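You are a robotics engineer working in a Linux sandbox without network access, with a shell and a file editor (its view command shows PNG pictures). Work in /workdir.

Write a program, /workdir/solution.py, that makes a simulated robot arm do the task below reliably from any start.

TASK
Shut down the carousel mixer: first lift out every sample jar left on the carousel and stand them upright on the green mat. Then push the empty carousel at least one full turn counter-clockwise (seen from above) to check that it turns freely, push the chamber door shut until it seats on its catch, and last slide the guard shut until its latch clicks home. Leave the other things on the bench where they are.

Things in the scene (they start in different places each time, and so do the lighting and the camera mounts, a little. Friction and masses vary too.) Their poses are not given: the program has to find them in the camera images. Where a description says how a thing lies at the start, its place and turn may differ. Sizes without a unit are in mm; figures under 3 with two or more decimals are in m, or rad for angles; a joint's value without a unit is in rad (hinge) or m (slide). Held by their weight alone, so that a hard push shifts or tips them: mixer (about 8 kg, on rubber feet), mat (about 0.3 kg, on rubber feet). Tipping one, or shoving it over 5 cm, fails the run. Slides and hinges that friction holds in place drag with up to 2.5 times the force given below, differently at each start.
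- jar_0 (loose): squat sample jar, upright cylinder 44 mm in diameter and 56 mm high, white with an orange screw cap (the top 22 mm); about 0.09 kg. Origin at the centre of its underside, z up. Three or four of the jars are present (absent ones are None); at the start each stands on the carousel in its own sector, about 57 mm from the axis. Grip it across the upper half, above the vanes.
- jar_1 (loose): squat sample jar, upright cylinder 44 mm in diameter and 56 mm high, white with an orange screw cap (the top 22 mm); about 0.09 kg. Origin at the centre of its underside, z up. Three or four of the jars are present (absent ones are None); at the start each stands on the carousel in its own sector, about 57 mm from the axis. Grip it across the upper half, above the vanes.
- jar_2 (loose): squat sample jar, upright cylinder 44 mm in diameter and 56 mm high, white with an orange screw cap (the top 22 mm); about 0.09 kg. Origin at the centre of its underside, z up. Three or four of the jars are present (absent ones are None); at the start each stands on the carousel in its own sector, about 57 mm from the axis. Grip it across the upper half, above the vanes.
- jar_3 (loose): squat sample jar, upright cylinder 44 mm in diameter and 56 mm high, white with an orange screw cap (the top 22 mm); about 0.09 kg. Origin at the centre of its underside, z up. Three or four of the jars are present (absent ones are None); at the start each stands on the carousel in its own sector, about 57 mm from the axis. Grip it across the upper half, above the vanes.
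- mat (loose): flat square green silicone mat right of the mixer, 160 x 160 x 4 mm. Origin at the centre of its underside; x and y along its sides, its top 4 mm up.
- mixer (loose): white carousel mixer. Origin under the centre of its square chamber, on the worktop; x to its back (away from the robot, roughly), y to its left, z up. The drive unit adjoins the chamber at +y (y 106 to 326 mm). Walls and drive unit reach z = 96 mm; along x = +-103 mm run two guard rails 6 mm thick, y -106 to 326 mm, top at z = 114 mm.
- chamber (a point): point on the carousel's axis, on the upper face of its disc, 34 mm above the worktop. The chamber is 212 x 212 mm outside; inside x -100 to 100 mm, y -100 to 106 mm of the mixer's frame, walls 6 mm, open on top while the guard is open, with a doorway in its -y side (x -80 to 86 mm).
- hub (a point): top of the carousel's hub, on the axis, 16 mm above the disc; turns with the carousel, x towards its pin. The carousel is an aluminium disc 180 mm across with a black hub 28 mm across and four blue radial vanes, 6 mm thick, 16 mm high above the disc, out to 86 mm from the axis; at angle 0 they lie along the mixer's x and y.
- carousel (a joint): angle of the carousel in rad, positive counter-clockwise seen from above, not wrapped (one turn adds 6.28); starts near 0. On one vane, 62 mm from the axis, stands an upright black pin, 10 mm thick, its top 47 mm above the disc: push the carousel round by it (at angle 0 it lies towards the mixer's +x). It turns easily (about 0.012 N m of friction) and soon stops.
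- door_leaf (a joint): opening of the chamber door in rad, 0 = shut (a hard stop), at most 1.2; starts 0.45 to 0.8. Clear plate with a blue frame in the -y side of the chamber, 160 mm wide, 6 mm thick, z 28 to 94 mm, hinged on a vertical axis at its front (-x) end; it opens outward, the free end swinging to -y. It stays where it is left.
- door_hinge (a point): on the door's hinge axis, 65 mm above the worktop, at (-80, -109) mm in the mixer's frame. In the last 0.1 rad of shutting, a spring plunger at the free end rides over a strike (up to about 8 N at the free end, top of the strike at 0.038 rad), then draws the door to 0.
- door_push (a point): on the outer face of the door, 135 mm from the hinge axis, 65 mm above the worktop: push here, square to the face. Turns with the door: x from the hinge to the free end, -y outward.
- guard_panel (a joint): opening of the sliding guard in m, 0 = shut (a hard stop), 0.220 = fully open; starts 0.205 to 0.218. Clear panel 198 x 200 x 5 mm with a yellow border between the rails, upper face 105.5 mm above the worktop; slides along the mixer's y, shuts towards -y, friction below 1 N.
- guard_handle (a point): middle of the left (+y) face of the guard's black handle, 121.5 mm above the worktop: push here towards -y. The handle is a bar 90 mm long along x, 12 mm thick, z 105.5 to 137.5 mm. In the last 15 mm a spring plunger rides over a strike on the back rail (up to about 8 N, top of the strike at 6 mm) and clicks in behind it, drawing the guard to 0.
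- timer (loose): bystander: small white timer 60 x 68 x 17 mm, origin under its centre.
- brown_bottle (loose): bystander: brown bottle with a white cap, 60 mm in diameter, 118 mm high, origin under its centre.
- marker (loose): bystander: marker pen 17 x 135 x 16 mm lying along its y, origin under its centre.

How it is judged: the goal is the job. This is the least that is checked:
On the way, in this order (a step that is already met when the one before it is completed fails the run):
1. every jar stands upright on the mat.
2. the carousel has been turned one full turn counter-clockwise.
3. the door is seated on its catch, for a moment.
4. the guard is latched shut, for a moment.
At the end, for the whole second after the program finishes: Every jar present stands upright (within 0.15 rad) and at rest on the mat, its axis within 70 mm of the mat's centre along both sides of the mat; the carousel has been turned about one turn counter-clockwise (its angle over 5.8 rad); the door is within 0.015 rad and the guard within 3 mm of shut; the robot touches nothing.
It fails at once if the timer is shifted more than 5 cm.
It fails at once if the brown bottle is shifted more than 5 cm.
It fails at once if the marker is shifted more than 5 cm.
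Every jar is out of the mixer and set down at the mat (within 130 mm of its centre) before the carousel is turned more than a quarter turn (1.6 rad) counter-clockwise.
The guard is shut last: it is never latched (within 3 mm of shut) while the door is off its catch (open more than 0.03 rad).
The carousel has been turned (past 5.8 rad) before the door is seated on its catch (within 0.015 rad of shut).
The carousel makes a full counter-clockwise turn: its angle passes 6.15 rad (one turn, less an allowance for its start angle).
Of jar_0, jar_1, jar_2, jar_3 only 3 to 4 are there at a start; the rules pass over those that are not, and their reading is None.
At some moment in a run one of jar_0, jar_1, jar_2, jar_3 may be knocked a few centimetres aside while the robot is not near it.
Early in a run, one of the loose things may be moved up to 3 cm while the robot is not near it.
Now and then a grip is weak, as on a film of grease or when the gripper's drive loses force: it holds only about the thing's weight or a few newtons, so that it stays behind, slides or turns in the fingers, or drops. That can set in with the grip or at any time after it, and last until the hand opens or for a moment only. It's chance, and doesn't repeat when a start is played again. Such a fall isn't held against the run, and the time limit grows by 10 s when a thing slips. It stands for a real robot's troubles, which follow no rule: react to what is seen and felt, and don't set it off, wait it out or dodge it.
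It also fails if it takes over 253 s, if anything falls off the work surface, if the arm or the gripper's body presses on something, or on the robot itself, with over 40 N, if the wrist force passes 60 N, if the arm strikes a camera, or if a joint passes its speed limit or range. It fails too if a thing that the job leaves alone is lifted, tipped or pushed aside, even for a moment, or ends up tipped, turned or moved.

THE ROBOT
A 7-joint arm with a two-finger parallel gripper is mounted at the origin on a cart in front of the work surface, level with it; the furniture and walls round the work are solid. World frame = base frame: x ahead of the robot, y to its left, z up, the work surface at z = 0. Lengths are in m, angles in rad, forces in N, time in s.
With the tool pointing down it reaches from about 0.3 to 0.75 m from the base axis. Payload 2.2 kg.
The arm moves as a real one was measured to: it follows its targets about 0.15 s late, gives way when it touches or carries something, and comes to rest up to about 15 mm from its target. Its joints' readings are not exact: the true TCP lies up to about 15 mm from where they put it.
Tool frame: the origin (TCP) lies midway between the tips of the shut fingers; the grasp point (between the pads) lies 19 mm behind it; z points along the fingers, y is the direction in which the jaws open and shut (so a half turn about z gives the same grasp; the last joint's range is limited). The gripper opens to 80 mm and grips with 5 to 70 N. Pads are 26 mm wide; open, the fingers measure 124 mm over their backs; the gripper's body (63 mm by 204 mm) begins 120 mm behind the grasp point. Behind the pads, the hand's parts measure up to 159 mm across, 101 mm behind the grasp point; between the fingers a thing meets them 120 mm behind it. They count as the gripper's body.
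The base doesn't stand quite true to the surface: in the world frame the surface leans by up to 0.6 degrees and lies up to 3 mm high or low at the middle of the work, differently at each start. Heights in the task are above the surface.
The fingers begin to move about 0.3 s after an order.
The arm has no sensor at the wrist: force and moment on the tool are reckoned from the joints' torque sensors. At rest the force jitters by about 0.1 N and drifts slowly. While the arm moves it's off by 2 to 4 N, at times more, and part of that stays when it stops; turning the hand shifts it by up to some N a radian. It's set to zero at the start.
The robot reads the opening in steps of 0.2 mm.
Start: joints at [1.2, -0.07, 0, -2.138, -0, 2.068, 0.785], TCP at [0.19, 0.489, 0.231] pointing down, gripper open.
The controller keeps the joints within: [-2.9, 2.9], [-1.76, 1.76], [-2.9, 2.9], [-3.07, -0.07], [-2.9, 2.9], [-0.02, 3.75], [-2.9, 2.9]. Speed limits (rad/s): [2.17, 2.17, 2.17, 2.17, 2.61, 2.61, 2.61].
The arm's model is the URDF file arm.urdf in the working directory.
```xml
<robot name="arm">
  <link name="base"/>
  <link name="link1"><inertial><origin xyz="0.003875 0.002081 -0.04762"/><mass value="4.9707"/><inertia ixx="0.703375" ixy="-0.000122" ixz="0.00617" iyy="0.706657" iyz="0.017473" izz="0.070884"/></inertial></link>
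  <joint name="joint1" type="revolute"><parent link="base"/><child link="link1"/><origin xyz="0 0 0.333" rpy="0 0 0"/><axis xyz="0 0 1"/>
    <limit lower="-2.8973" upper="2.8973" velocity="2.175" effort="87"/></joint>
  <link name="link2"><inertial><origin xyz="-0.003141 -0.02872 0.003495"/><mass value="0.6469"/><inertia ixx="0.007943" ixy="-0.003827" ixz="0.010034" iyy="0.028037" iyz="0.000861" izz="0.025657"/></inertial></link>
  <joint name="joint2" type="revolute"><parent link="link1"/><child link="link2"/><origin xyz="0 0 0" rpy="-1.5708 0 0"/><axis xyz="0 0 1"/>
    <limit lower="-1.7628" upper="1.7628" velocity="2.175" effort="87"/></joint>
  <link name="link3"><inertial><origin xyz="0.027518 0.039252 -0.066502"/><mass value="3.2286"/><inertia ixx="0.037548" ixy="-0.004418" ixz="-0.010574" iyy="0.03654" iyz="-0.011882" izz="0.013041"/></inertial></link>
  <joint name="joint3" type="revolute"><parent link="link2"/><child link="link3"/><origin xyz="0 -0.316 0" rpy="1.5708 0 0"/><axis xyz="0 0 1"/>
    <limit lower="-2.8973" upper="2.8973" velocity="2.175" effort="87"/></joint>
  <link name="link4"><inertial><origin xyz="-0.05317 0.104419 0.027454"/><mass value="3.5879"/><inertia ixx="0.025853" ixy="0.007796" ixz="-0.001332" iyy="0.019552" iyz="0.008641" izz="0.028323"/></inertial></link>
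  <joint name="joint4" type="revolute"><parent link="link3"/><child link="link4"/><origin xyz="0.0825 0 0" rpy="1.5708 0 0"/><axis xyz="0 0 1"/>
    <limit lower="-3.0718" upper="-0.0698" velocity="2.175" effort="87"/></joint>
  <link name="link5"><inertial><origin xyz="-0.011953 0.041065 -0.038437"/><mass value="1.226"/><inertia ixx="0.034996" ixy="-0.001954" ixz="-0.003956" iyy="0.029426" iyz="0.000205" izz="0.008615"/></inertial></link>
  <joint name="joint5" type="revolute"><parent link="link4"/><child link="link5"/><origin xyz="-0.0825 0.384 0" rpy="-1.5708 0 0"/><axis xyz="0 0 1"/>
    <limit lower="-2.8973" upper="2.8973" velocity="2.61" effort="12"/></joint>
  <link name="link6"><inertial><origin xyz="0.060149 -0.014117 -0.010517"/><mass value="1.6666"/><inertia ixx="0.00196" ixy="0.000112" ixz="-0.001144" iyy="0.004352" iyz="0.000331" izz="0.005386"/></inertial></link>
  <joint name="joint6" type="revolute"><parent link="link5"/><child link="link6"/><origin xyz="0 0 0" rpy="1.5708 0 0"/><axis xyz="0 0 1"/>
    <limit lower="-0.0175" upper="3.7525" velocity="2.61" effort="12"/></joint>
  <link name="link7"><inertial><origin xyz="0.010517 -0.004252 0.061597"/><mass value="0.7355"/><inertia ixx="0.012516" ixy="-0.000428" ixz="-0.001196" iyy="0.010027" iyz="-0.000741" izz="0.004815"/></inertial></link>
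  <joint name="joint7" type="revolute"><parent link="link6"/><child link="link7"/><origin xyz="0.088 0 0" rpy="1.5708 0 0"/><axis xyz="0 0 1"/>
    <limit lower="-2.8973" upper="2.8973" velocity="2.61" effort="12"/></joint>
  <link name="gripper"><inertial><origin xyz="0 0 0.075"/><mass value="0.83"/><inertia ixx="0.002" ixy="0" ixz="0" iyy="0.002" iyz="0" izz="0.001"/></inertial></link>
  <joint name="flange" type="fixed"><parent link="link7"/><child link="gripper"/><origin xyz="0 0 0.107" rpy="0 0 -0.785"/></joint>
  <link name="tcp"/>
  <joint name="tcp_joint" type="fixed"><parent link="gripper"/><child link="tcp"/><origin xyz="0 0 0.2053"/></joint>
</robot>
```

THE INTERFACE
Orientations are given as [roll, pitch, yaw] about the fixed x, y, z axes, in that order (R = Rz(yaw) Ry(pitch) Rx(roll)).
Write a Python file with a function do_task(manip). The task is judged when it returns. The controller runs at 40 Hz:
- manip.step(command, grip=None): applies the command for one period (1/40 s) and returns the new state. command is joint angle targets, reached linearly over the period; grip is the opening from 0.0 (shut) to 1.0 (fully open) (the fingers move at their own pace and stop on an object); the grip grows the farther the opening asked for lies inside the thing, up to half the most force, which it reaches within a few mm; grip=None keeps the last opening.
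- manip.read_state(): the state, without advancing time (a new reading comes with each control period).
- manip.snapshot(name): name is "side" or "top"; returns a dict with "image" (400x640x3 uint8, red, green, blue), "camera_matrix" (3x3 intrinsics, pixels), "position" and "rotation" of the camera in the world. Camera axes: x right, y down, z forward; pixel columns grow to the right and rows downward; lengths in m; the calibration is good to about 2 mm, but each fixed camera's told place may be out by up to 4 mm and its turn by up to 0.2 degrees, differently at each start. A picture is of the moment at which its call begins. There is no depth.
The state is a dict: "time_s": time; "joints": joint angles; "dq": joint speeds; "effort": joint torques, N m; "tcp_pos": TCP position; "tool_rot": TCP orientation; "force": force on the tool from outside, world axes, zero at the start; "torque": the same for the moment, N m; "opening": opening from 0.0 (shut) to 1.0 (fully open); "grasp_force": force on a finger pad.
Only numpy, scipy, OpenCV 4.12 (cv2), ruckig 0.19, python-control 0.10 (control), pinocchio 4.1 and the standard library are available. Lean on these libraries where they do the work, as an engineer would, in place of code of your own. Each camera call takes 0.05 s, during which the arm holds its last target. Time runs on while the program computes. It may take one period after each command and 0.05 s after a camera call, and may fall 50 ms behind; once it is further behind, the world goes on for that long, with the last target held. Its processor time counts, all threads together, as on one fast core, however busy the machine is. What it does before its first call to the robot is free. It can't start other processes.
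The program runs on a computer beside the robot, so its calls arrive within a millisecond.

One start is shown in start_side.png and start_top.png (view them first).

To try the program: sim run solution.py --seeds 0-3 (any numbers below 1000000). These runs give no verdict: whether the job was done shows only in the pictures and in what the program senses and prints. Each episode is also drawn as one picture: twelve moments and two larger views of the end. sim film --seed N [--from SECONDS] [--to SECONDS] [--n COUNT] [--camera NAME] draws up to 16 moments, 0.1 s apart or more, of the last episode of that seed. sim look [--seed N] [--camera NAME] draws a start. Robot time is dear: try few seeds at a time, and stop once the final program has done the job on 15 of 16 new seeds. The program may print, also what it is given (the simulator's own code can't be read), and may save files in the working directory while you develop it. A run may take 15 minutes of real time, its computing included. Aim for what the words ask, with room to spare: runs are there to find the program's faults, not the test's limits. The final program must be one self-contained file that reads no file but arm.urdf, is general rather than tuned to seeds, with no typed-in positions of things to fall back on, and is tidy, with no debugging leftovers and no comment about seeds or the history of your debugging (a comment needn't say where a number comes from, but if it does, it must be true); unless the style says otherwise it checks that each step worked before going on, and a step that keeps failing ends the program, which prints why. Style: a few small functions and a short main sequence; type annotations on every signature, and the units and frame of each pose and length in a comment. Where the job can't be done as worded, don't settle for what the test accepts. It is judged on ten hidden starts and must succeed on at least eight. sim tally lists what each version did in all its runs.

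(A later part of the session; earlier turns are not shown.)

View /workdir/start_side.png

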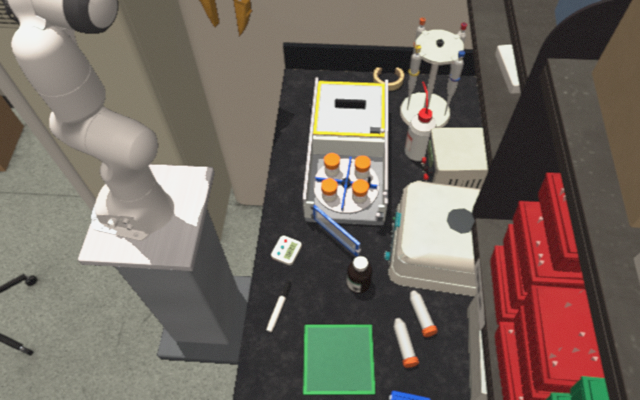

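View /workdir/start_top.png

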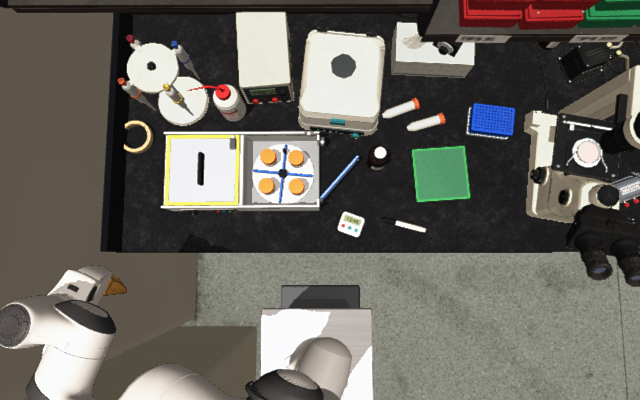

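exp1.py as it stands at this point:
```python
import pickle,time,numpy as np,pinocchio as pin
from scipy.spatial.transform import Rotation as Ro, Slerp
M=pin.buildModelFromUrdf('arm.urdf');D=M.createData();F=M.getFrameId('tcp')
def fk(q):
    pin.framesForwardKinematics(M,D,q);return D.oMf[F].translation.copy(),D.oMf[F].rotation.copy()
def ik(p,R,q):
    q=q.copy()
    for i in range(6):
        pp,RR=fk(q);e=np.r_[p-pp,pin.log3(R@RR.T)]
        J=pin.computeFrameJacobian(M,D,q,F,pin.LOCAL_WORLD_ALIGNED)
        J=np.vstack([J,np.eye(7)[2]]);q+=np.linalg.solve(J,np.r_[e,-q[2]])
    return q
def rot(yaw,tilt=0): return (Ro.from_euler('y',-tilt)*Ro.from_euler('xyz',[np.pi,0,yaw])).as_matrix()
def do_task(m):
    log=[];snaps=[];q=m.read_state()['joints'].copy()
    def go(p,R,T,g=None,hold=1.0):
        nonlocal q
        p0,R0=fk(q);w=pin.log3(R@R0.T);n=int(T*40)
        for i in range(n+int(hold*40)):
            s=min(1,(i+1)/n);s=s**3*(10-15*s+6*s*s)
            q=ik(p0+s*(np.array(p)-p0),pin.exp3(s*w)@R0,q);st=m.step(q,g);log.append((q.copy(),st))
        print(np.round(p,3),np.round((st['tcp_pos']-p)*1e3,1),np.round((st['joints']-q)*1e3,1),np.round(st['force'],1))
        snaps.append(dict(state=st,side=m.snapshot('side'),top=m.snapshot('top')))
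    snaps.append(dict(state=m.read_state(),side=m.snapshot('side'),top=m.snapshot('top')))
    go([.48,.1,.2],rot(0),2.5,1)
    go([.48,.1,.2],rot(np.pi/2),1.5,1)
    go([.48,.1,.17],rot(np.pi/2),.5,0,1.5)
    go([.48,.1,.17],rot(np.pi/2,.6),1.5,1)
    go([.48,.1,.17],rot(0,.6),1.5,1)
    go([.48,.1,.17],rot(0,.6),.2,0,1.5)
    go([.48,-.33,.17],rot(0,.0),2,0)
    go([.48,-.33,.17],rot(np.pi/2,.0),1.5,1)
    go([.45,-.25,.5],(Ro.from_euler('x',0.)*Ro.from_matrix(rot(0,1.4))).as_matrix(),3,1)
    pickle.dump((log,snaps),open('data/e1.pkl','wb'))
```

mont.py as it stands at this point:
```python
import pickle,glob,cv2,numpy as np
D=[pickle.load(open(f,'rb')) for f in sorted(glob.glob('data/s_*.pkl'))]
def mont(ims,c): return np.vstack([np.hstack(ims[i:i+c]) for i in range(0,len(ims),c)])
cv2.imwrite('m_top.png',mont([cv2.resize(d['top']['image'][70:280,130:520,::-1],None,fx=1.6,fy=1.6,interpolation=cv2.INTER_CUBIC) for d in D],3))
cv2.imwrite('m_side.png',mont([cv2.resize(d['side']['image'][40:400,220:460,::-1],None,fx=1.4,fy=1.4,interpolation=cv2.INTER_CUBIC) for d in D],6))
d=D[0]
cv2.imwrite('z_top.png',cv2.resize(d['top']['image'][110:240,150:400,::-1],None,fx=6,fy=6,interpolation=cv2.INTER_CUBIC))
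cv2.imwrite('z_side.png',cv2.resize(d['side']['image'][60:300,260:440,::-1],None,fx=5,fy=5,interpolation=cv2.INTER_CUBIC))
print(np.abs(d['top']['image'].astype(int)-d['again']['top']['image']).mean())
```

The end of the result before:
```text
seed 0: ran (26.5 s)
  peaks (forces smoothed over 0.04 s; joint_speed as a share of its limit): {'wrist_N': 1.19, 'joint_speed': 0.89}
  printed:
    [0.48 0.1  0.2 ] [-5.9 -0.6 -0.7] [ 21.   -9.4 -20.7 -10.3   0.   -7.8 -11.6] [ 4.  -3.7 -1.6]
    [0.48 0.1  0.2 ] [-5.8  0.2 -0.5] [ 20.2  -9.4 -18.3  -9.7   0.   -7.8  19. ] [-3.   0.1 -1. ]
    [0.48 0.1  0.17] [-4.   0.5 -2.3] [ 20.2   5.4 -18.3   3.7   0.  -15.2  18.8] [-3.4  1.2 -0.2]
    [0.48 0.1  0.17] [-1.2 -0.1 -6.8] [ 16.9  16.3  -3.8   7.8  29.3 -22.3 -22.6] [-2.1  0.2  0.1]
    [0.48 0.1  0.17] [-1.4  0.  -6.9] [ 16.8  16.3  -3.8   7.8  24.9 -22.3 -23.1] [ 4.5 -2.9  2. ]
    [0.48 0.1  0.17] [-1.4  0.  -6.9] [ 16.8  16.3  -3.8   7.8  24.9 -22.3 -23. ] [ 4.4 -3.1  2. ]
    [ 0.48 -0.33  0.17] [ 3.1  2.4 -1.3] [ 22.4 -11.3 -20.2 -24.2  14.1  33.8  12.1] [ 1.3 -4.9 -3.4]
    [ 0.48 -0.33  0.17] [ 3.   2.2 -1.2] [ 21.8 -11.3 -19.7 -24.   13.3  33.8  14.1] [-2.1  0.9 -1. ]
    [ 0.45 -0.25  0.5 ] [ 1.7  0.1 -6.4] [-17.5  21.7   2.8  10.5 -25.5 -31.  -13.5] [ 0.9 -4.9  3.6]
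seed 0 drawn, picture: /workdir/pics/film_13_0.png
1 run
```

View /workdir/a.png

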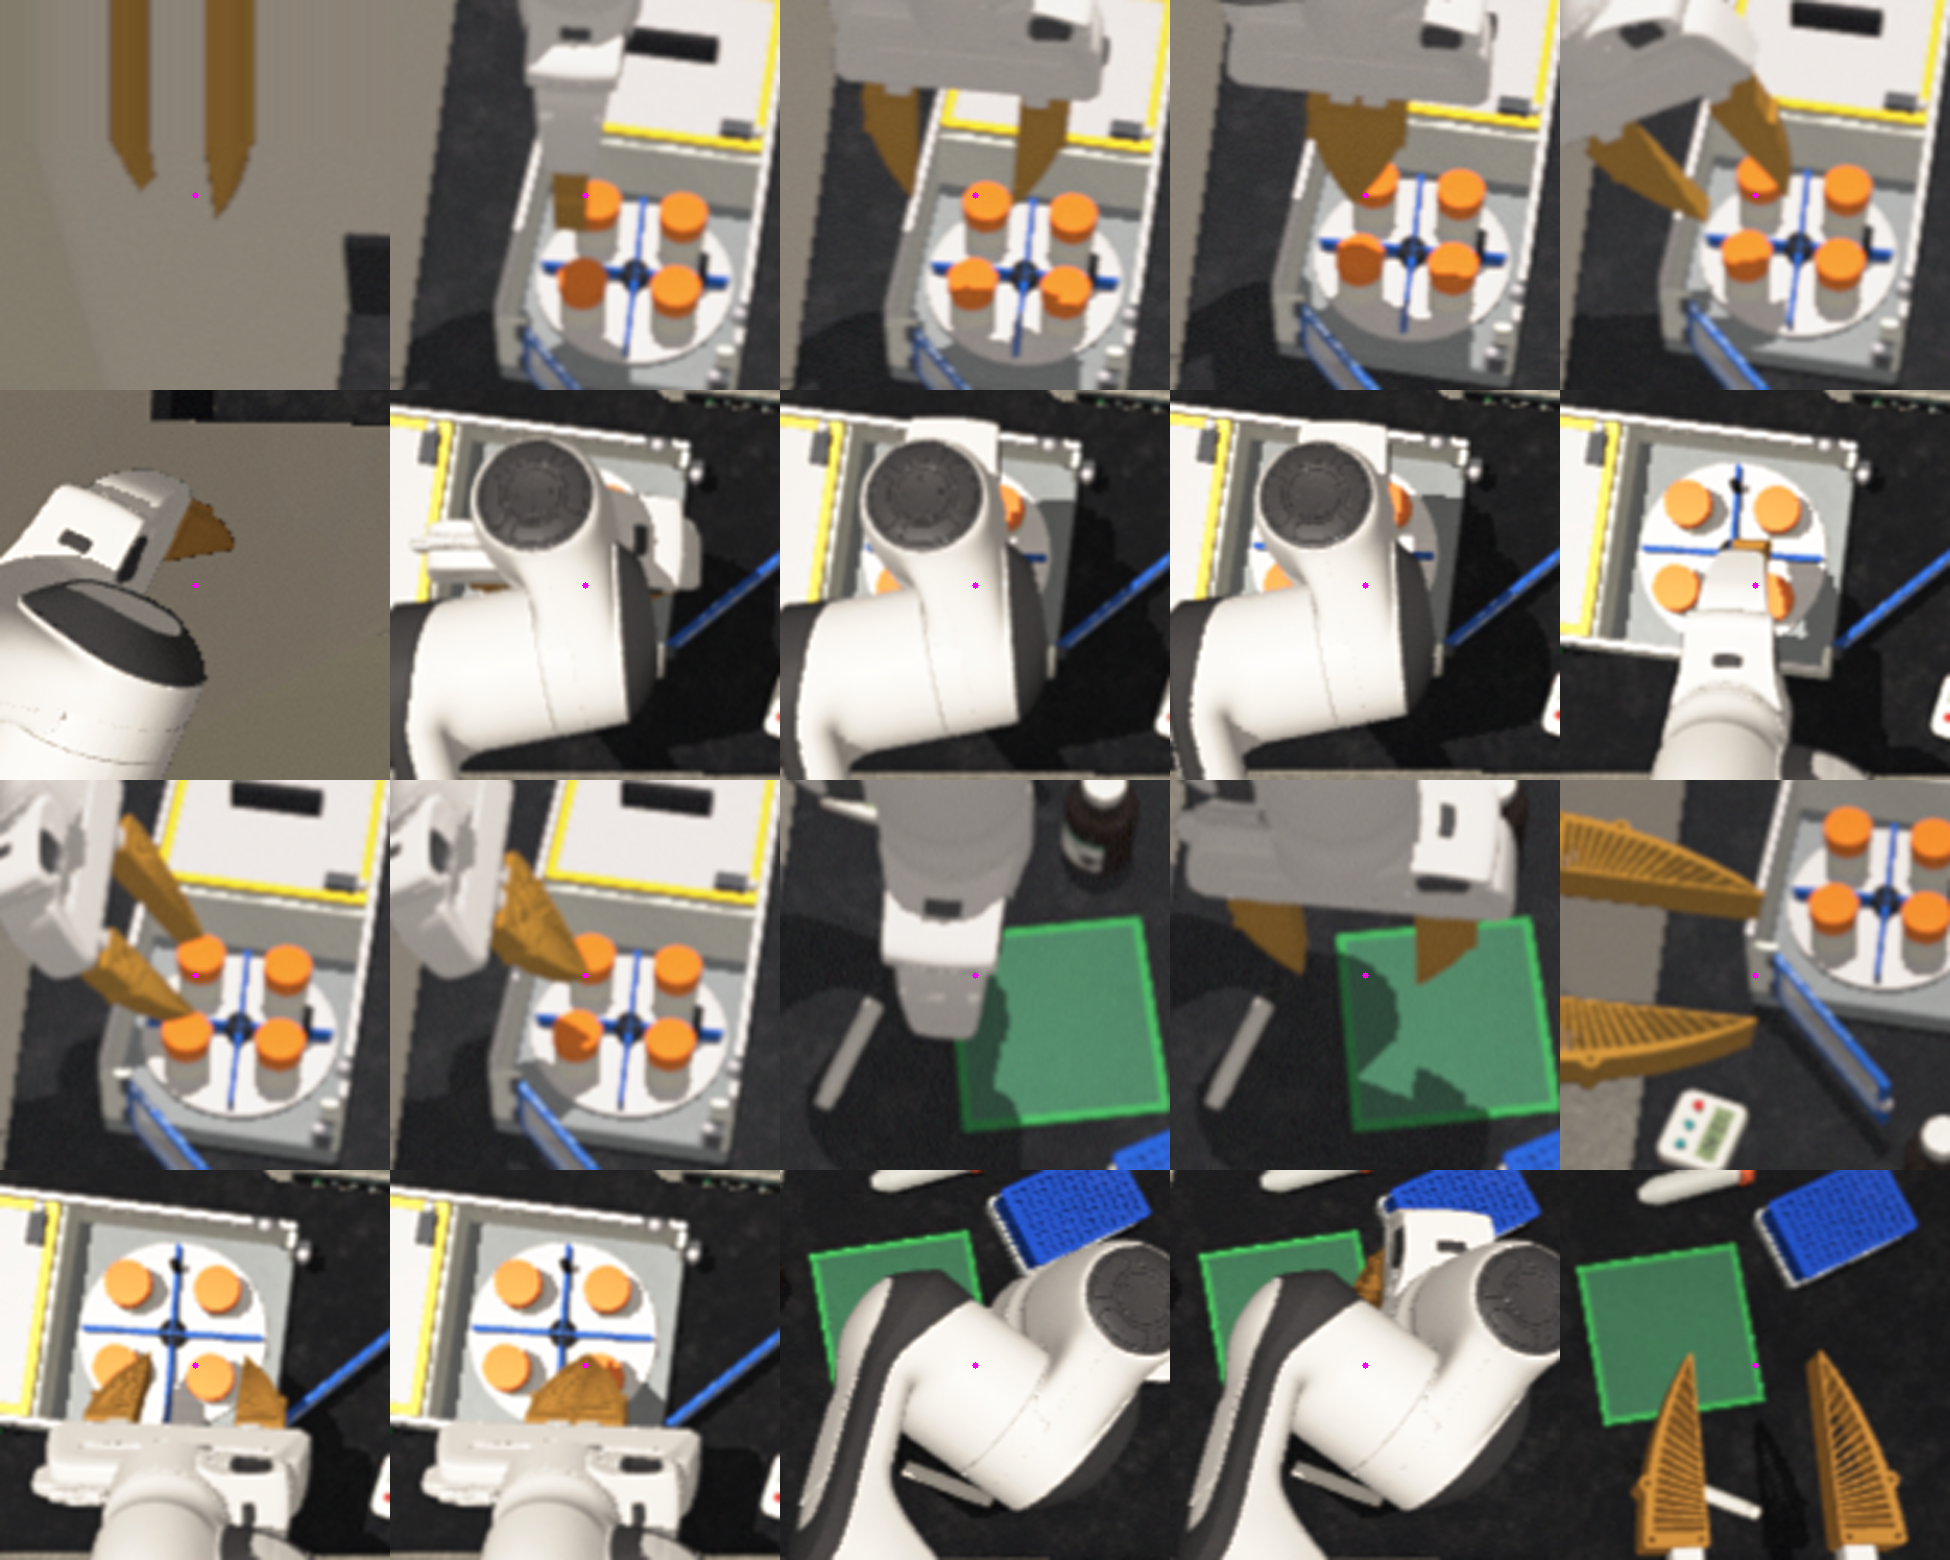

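```bash
cd /workdir; python -c "import matplotlib; print(matplotlib.__version__)"; cat > plot.py <<'E'
import cv2,numpy as np
COL=[(0,0,255),(0,160,0),(255,0,0),(0,160,200),(200,0,200),(200,160,0),(0,0,0)]
def plot(t,series,fn,W=1800,H=230):
    out=[]
    for name,Y in series:
        Y=np.array(Y,float).reshape(len(t),-1);im=np.full((H,W,3),255,np.uint8);lo,hi=np.nanmin(Y),np.nanmax(Y)+1e-9
        X=(np.array(t)-t[0])/(t[-1]-t[0])*(W-1);f=lambda y:(H-10)-(y-lo)/(hi-lo)*(H-30)
        cv2.line(im,(0,int(f(0))),(W,int(f(0))),(180,)*3)
        st=max(1,int((t[-1]-t[0])/30))
        for k in range(int(t[0])+1,int(t[-1])+1,st):
            x=int((k-t[0])/(t[-1]-t[0])*W);cv2.line(im,(x,0),(x,H),(230,)*3);cv2.putText(im,str(k),(x,H-2),0,.35,(0,0,0))
        for j in range(Y.shape[1]): cv2.polylines(im,[np.c_[X,f(Y[:,j])].astype(np.int32)],False,COL[j%7],1,cv2.LINE_AA)
        cv2.putText(im,f'{name} [{lo:.3g},{hi:.3g}]',(5,14),0,.5,(0,0,0));out.append(im)
    cv2.imwrite(fn,np.vstack(out))
E
python - <<'E'
import pickle,numpy as np,pinocchio as pin
from plot import plot
from exp1 import *
log,S=pickle.load(open('data/e1.pkl','rb'))
t=[s['time_s'] for q,s in log];Q=np.array([q for q,s in log]);J=np.array([s['joints'] for q,s in log]);V=np.array([s['dq'] for q,s in log])
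P=np.array([fk(q)[0] for q in Q]);T=np.array([s['tcp_pos'] for q,s in log])
d=lambda A,k:np.vstack([A[:1]]*k+[A[:-k]])
plot(t,[('q err delayed',(J-d(Q,5))*1e3),('dq',V),('tcp err delayed',(T-d(P,5))*1e3),('force',[s['force'] for q,s in log]),('open',[s['opening'] for q,s in log])],'a.png')
# identify: K e + Kx J'J e = D dq + friction
tau=np.array([s['effort']-pin.computeGeneralizedGravity(M,D,s['joints']) for q,s in log])
from scipy.optimize import least_squares
Js=np.array([pin.computeFrameJacobian(M,D,q,M.getFrameId('gripper'),pin.LOCAL_WORLD_ALIGNED) for q in J])
for k in range(0,4):
  E=(d(Q,k) if k else Q)-J
  print('delay',k)
  for j in range(7):
    mv=abs(V[:,j])>.03
    A=np.c_[V[:,j],np.sign(V[:,j]),np.ones(len(V))][mv];c,*_=np.linalg.lstsq(A,E[mv,j],rcond=None);print(j,mv.sum(),np.round(c,4),np.std(A@c-E[mv,j]).round(4))
E
```

View /workdir/a.png

View /workdir/pics/film_13_0.png

```text
3.11.2
delay 0
0 272 [ 0.1481  0.0184 -0.0006] 0.0075
1 282 [ 0.1874  0.0165 -0.0059] 0.0187
2 63 [ 0.0377 -0.0056  0.0123] 0.0061
3 289 [ 0.1983  0.0132 -0.0024] 0.0177
4 214 [0.1599 0.0297 0.0047] 0.0299
5 263 [0.1887 0.0192 0.0007] 0.0187
6 459 [0.1811 0.0227 0.0032] 0.0318
delay 1
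0 272 [ 0.1241  0.0185 -0.0003] 0.0057
1 282 [ 0.1652  0.0164 -0.0058] 0.0156
2 63 [ 0.0377 -0.0056  0.0123] 0.0061
3 289 [ 0.1759  0.0128 -0.0027] 0.0138
4 214 [0.1399 0.027  0.0042] 0.0207
5 263 [0.1649 0.0195 0.0008] 0.0158
6 459 [0.1589 0.0213 0.0035] 0.0232
delay 2
0 272 [ 0.0994  0.0186 -0.0002] 0.005
1 282 [ 0.1427  0.0163 -0.0057] 0.013
2 63 [ 0.0377 -0.0056  0.0123] 0.0061
3 289 [ 0.153   0.0124 -0.0029] 0.0106
4 214 [0.1183 0.0251 0.0039] 0.0129
5 263 [0.1404 0.0198 0.0009] 0.0138
6 459 [0.1358 0.0204 0.0038] 0.0164
delay 3
0 272 [ 0.0742  0.0187 -0.0001] 0.0052
1 282 [ 0.1199  0.0161 -0.0056] 0.0109
2 63 [ 0.0377 -0.0056  0.0123] 0.0061
3 289 [ 0.1294  0.0121 -0.0031] 0.0084
4 214 [0.0953 0.0239 0.0037] 0.007
5 263 [0.1153 0.0201 0.001 ] 0.0128
6 459 [0.1117 0.0199 0.0039] 0.0122
```

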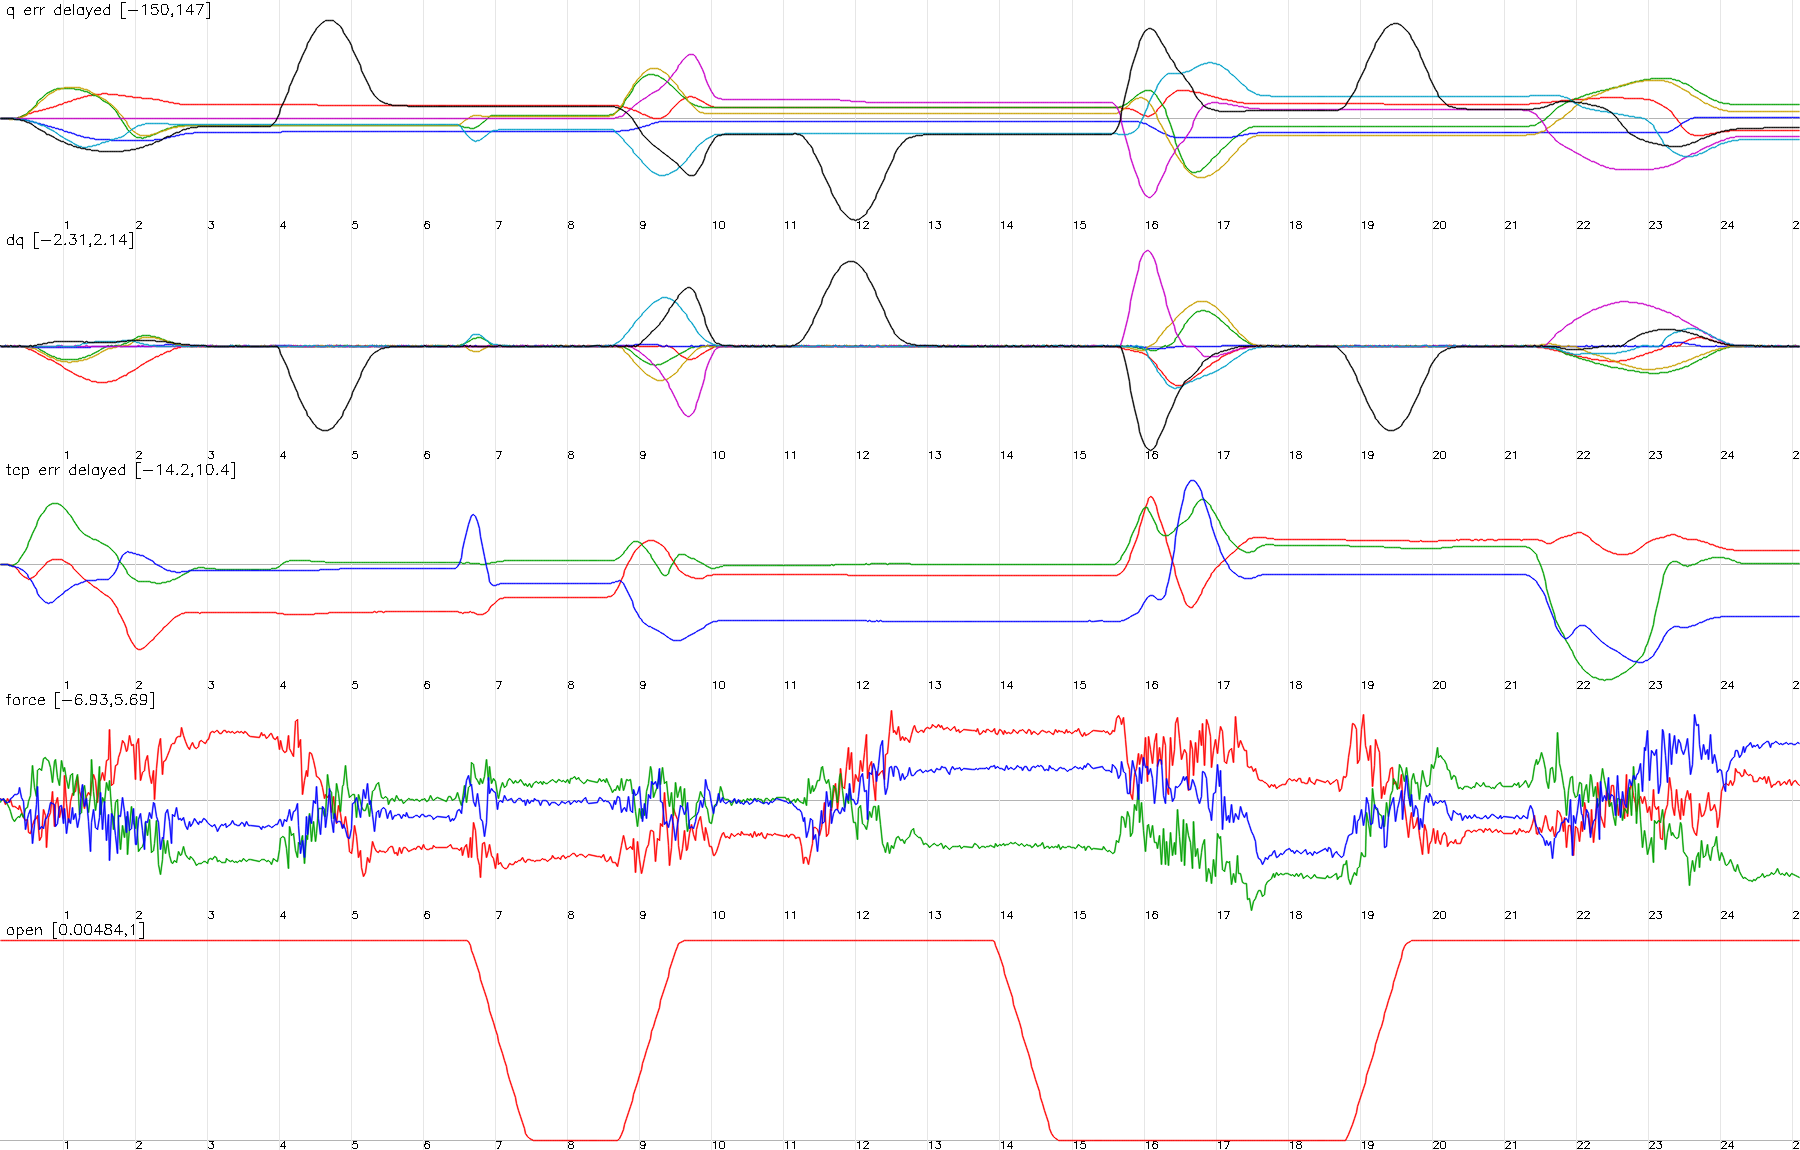

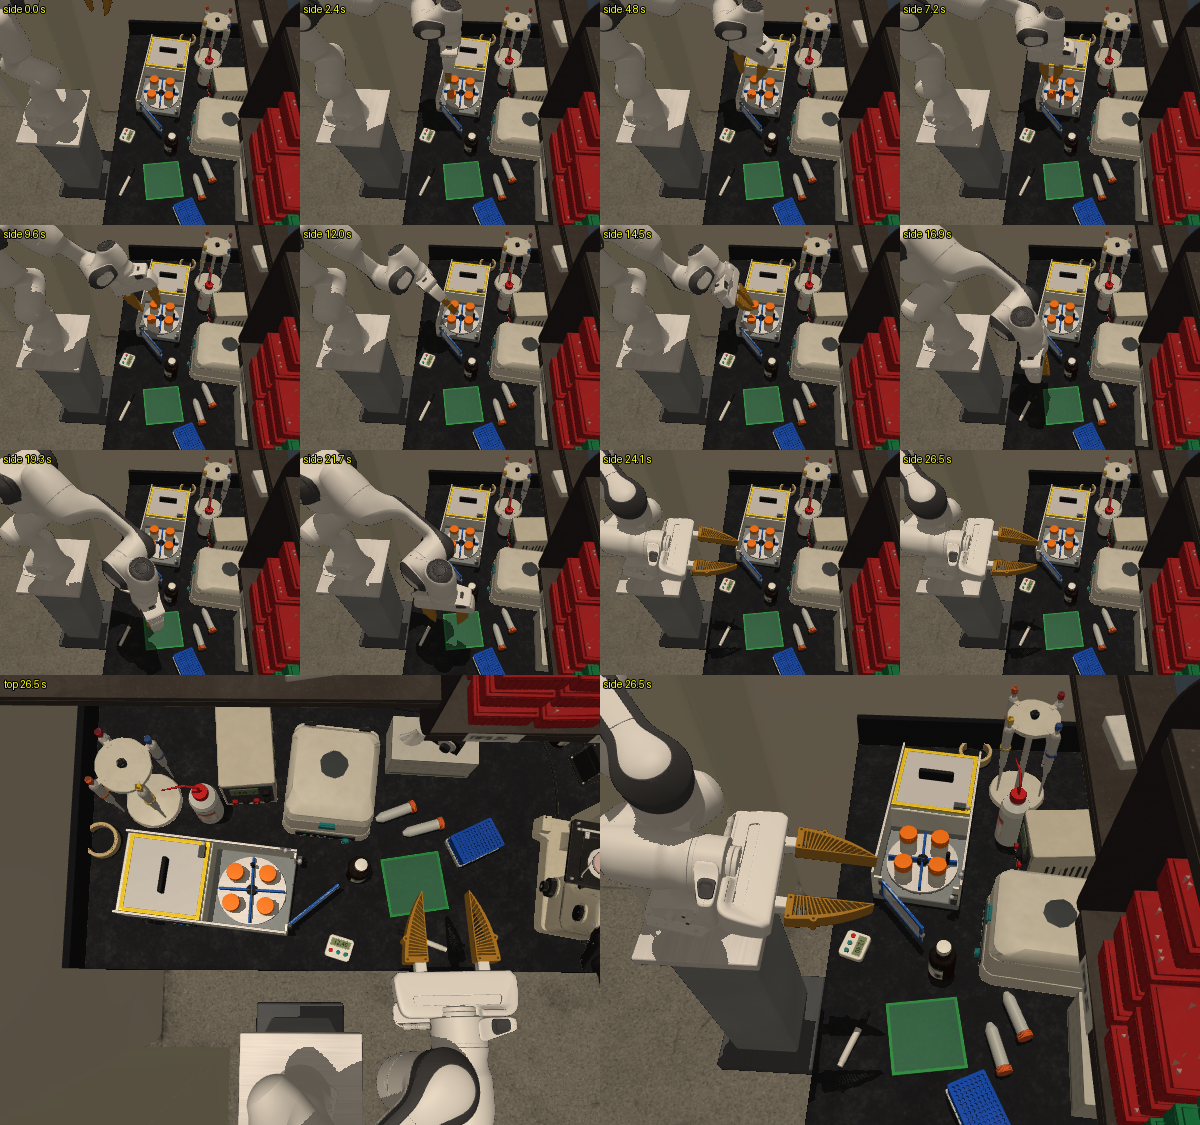

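```bash
cd /workdir; python - <<'E'
import pickle,glob,cv2,numpy as np
import matplotlib; matplotlib.use('Agg'); import matplotlib.pyplot as plt
from scipy.spatial.transform import Rotation as Ro
D=[pickle.load(open(f,'rb')) for f in sorted(glob.glob('data/s_*.pkl'))]
log,S=pickle.load(open('data/e1.pkl','rb'))
for d in D+S[5:7]+S[-1:]:
  for n in('top','side'):
    im=d[n]['image'];h=cv2.cvtColor(im.astype(np.float32)/255,cv2.COLOR_RGB2HSV)
    m=((h[...,1]>.45)&(h[...,0]<75)&(h[...,0]>5)&(h[...,2]>.25)).astype(np.uint8);k,l,st,c=cv2.connectedComponentsWithStats(m)
    print(n,[(int(st[i,4]),int(np.median(h[l==i,0])),int(100*np.median(h[l==i,1]))) for i in range(1,k) if st[i,4]>35 and 140<c[i,0]<480])
def plane(c,o,ex,ey,a,b):
    A,B=np.meshgrid(a,b);P=o+A[...,None]*ex+B[...,None]*ey
    v=(P-c['position'])@Ro.from_euler('xyz',c['rotation']).as_matrix()@c['camera_matrix'].T
    return cv2.remap(c['image'],(v[...,0]/v[...,2]).astype('f4'),(v[...,1]/v[...,2]).astype('f4'),cv2.INTER_CUBIC)
f,ax=plt.subplots(2,3,figsize=(20,13));s=S[-1];R=Ro.from_euler('xyz',s['state']['tool_rot']).as_matrix()
a=np.arange(-100,100,.25);b=np.arange(-140,20,.25)
for i,n in enumerate(('top','side')):
    ax[0,i].imshow(plane(s[n],s['state']['tcp_pos']-.013*R[:,0]*np.sign(-R[2,0]),R[:,1],R[:,2],a/1e3,b/1e3),extent=[-100,100,20,-140]);ax[0,i].grid(alpha=.3)
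    ax[1,i].imshow(D[0][n]['image']);ax[1,i].set_xlim(*[(100,480),(260,520)][i]);ax[1,i].set_ylim(*[(240,0),(300,0)][i]);ax[1,i].grid(alpha=.3)
a=np.arange(400,700,.5);b=np.arange(-100,480,.5)
ax[0,2].imshow(plane(D[2]['top'],np.array([0,0,.1055]),np.eye(3)[0],np.eye(3)[1],a/1e3,b/1e3),extent=[400,700,-100,480],origin='lower')
ax[1,2].imshow(plane(D[2]['side'],np.array([0,0,.1055]),np.eye(3)[0],np.eye(3)[1],a/1e3,b/1e3),extent=[400,700,-100,480],origin='lower')
plt.tight_layout();plt.savefig('a.png',dpi=95)
E
```

View /workdir/a.png

```text
top [(65, 13, 72), (64, 14, 72), (818, 56, 55), (202, 33, 64), (194, 33, 64), (198, 34, 62), (195, 34, 62)]
side [(139, 35, 66), (246, 35, 66), (710, 54, 68), (226, 30, 78), (224, 30, 78), (229, 32, 77), (241, 31, 78), (140, 16, 71), (148, 16, 72)]
top [(63, 13, 73), (64, 14, 74), (800, 56, 56), (199, 30, 70), (200, 31, 69), (192, 30, 70)]
side [(279, 35, 67), (410, 35, 67), (587, 56, 61), (239, 35, 68), (235, 36, 68), (238, 37, 66), (134, 16, 73), (145, 16, 73)]
top [(36, 41, 64), (60, 14, 72), (63, 13, 72), (822, 54, 53), (196, 31, 64), (190, 33, 62), (190, 34, 61)]
side [(146, 34, 66), (283, 34, 66), (37, 15, 61), (777, 51, 67), (218, 29, 79), (221, 29, 79), (226, 31, 79), (131, 16, 72), (140, 16, 72)]
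top [(42, 41, 64), (66, 14, 73), (67, 14, 73), (905, 57, 56), (208, 30, 69), (210, 29, 70), (203, 31, 69)]
side [(51, 34, 68), (138, 34, 70), (37, 15, 64), (769, 56, 69), (221, 29, 82), (228, 29, 81), (233, 29, 81), (139, 16, 74), (146, 16, 74)]
top [(63, 16, 71), (64, 16, 71), (830, 60, 57), (194, 38, 66), (191, 39, 65), (193, 39, 64)]
side [(109, 33, 60), (223, 33, 63), (681, 59, 64), (200, 32, 69), (201, 32, 69), (217, 32, 68), (124, 15, 68), (127, 14, 67)]
top [(55, 15, 68), (58, 13, 69), (737, 59, 53), (186, 40, 59), (181, 41, 59), (189, 40, 59), (184, 41, 59)]
side [(239, 35, 69), (378, 34, 70), (672, 59, 67), (199, 36, 79), (201, 36, 79), (213, 36, 78), (218, 36, 78), (135, 16, 73), (141, 16, 72)]
top [(63, 16, 72), (63, 15, 71), (714, 61, 54), (190, 37, 66), (187, 38, 65), (182, 39, 64)]
side [(235, 33, 68), (366, 33, 70), (37, 15, 62), (644, 59, 66), (225, 33, 80), (220, 33, 80), (245, 33, 80), (141, 17, 74), (147, 17, 73)]
top [(37, 45, 64), (63, 15, 72), (63, 15, 72), (888, 60, 54), (199, 39, 65), (198, 40, 64), (198, 40, 64), (191, 41, 63)]
side [(141, 34, 59), (250, 34, 57), (584, 58, 62), (206, 32, 70), (205, 33, 69), (211, 33, 71), (215, 33, 69), (125, 15, 66), (135, 14, 68)]
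top [(64, 17, 70), (65, 16, 70), (489, 60, 50), (214, 60, 49), (190, 45, 62), (188, 45, 63), (189, 47, 60), (189, 47, 61)]
side [(119, 32, 58), (215, 32, 62), (39, 16, 58), (653, 61, 61), (207, 35, 68), (206, 35, 68), (212, 36, 68), (220, 36, 68), (133, 15, 68), (132, 15, 68)]
top [(61, 14, 72), (62, 14, 73), (824, 58, 58), (188, 43, 59), (182, 43, 59), (190, 42, 59), (182, 43, 58)]
side [(177, 33, 58), (303, 33, 62), (36, 15, 57), (715, 53, 66), (212, 32, 71), (215, 32, 71), (227, 32, 71), (232, 32, 71), (130, 15, 68), (137, 15, 69)]
top [(36, 15, 64), (62, 13, 73), (64, 13, 73), (870, 57, 57), (219, 25, 73), (215, 25, 73), (215, 25, 73), (209, 25, 73)]
side [(231, 33, 59), (367, 33, 59), (36, 15, 63), (579, 55, 62), (215, 24, 71), (219, 24, 71), (223, 24, 72), (234, 25, 72), (133, 14, 64), (136, 13, 64)]
top [(61, 13, 72), (63, 13, 72), (865, 56, 54), (199, 26, 66), (194, 26, 66), (195, 26, 65)]
side [(119, 33, 58), (249, 32, 59), (36, 15, 58), (791, 54, 64), (219, 24, 68), (226, 25, 70), (237, 25, 70), (143, 15, 70), (151, 16, 72)]
top [(66, 14, 71), (65, 14, 71), (773, 57, 53), (200, 35, 62), (193, 34, 63), (415, 33, 70), (202, 36, 61), (270, 33, 70)]
side [(1450, 36, 69), (734, 35, 70), (224, 30, 78), (242, 31, 78), (140, 16, 72), (148, 16, 72)]
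top [(65, 14, 71), (65, 14, 72), (771, 57, 53), (199, 35, 62), (192, 34, 63), (196, 36, 61), (597, 33, 70)]
side [(717, 54, 68), (935, 35, 70), (225, 30, 78), (224, 24, 79), (240, 31, 78), (140, 16, 72), (147, 16, 72)]
top [(63, 13, 74), (62, 13, 74), (903, 54, 59), (206, 29, 67), (197, 29, 67), (1135, 32, 71), (200, 31, 66), (196, 30, 66)]
side [(746, 52, 69), (227, 27, 80), (1600, 35, 69), (225, 27, 80), (226, 28, 79), (242, 28, 79), (1765, 35, 69), (140, 16, 72), (146, 16, 72)]
```

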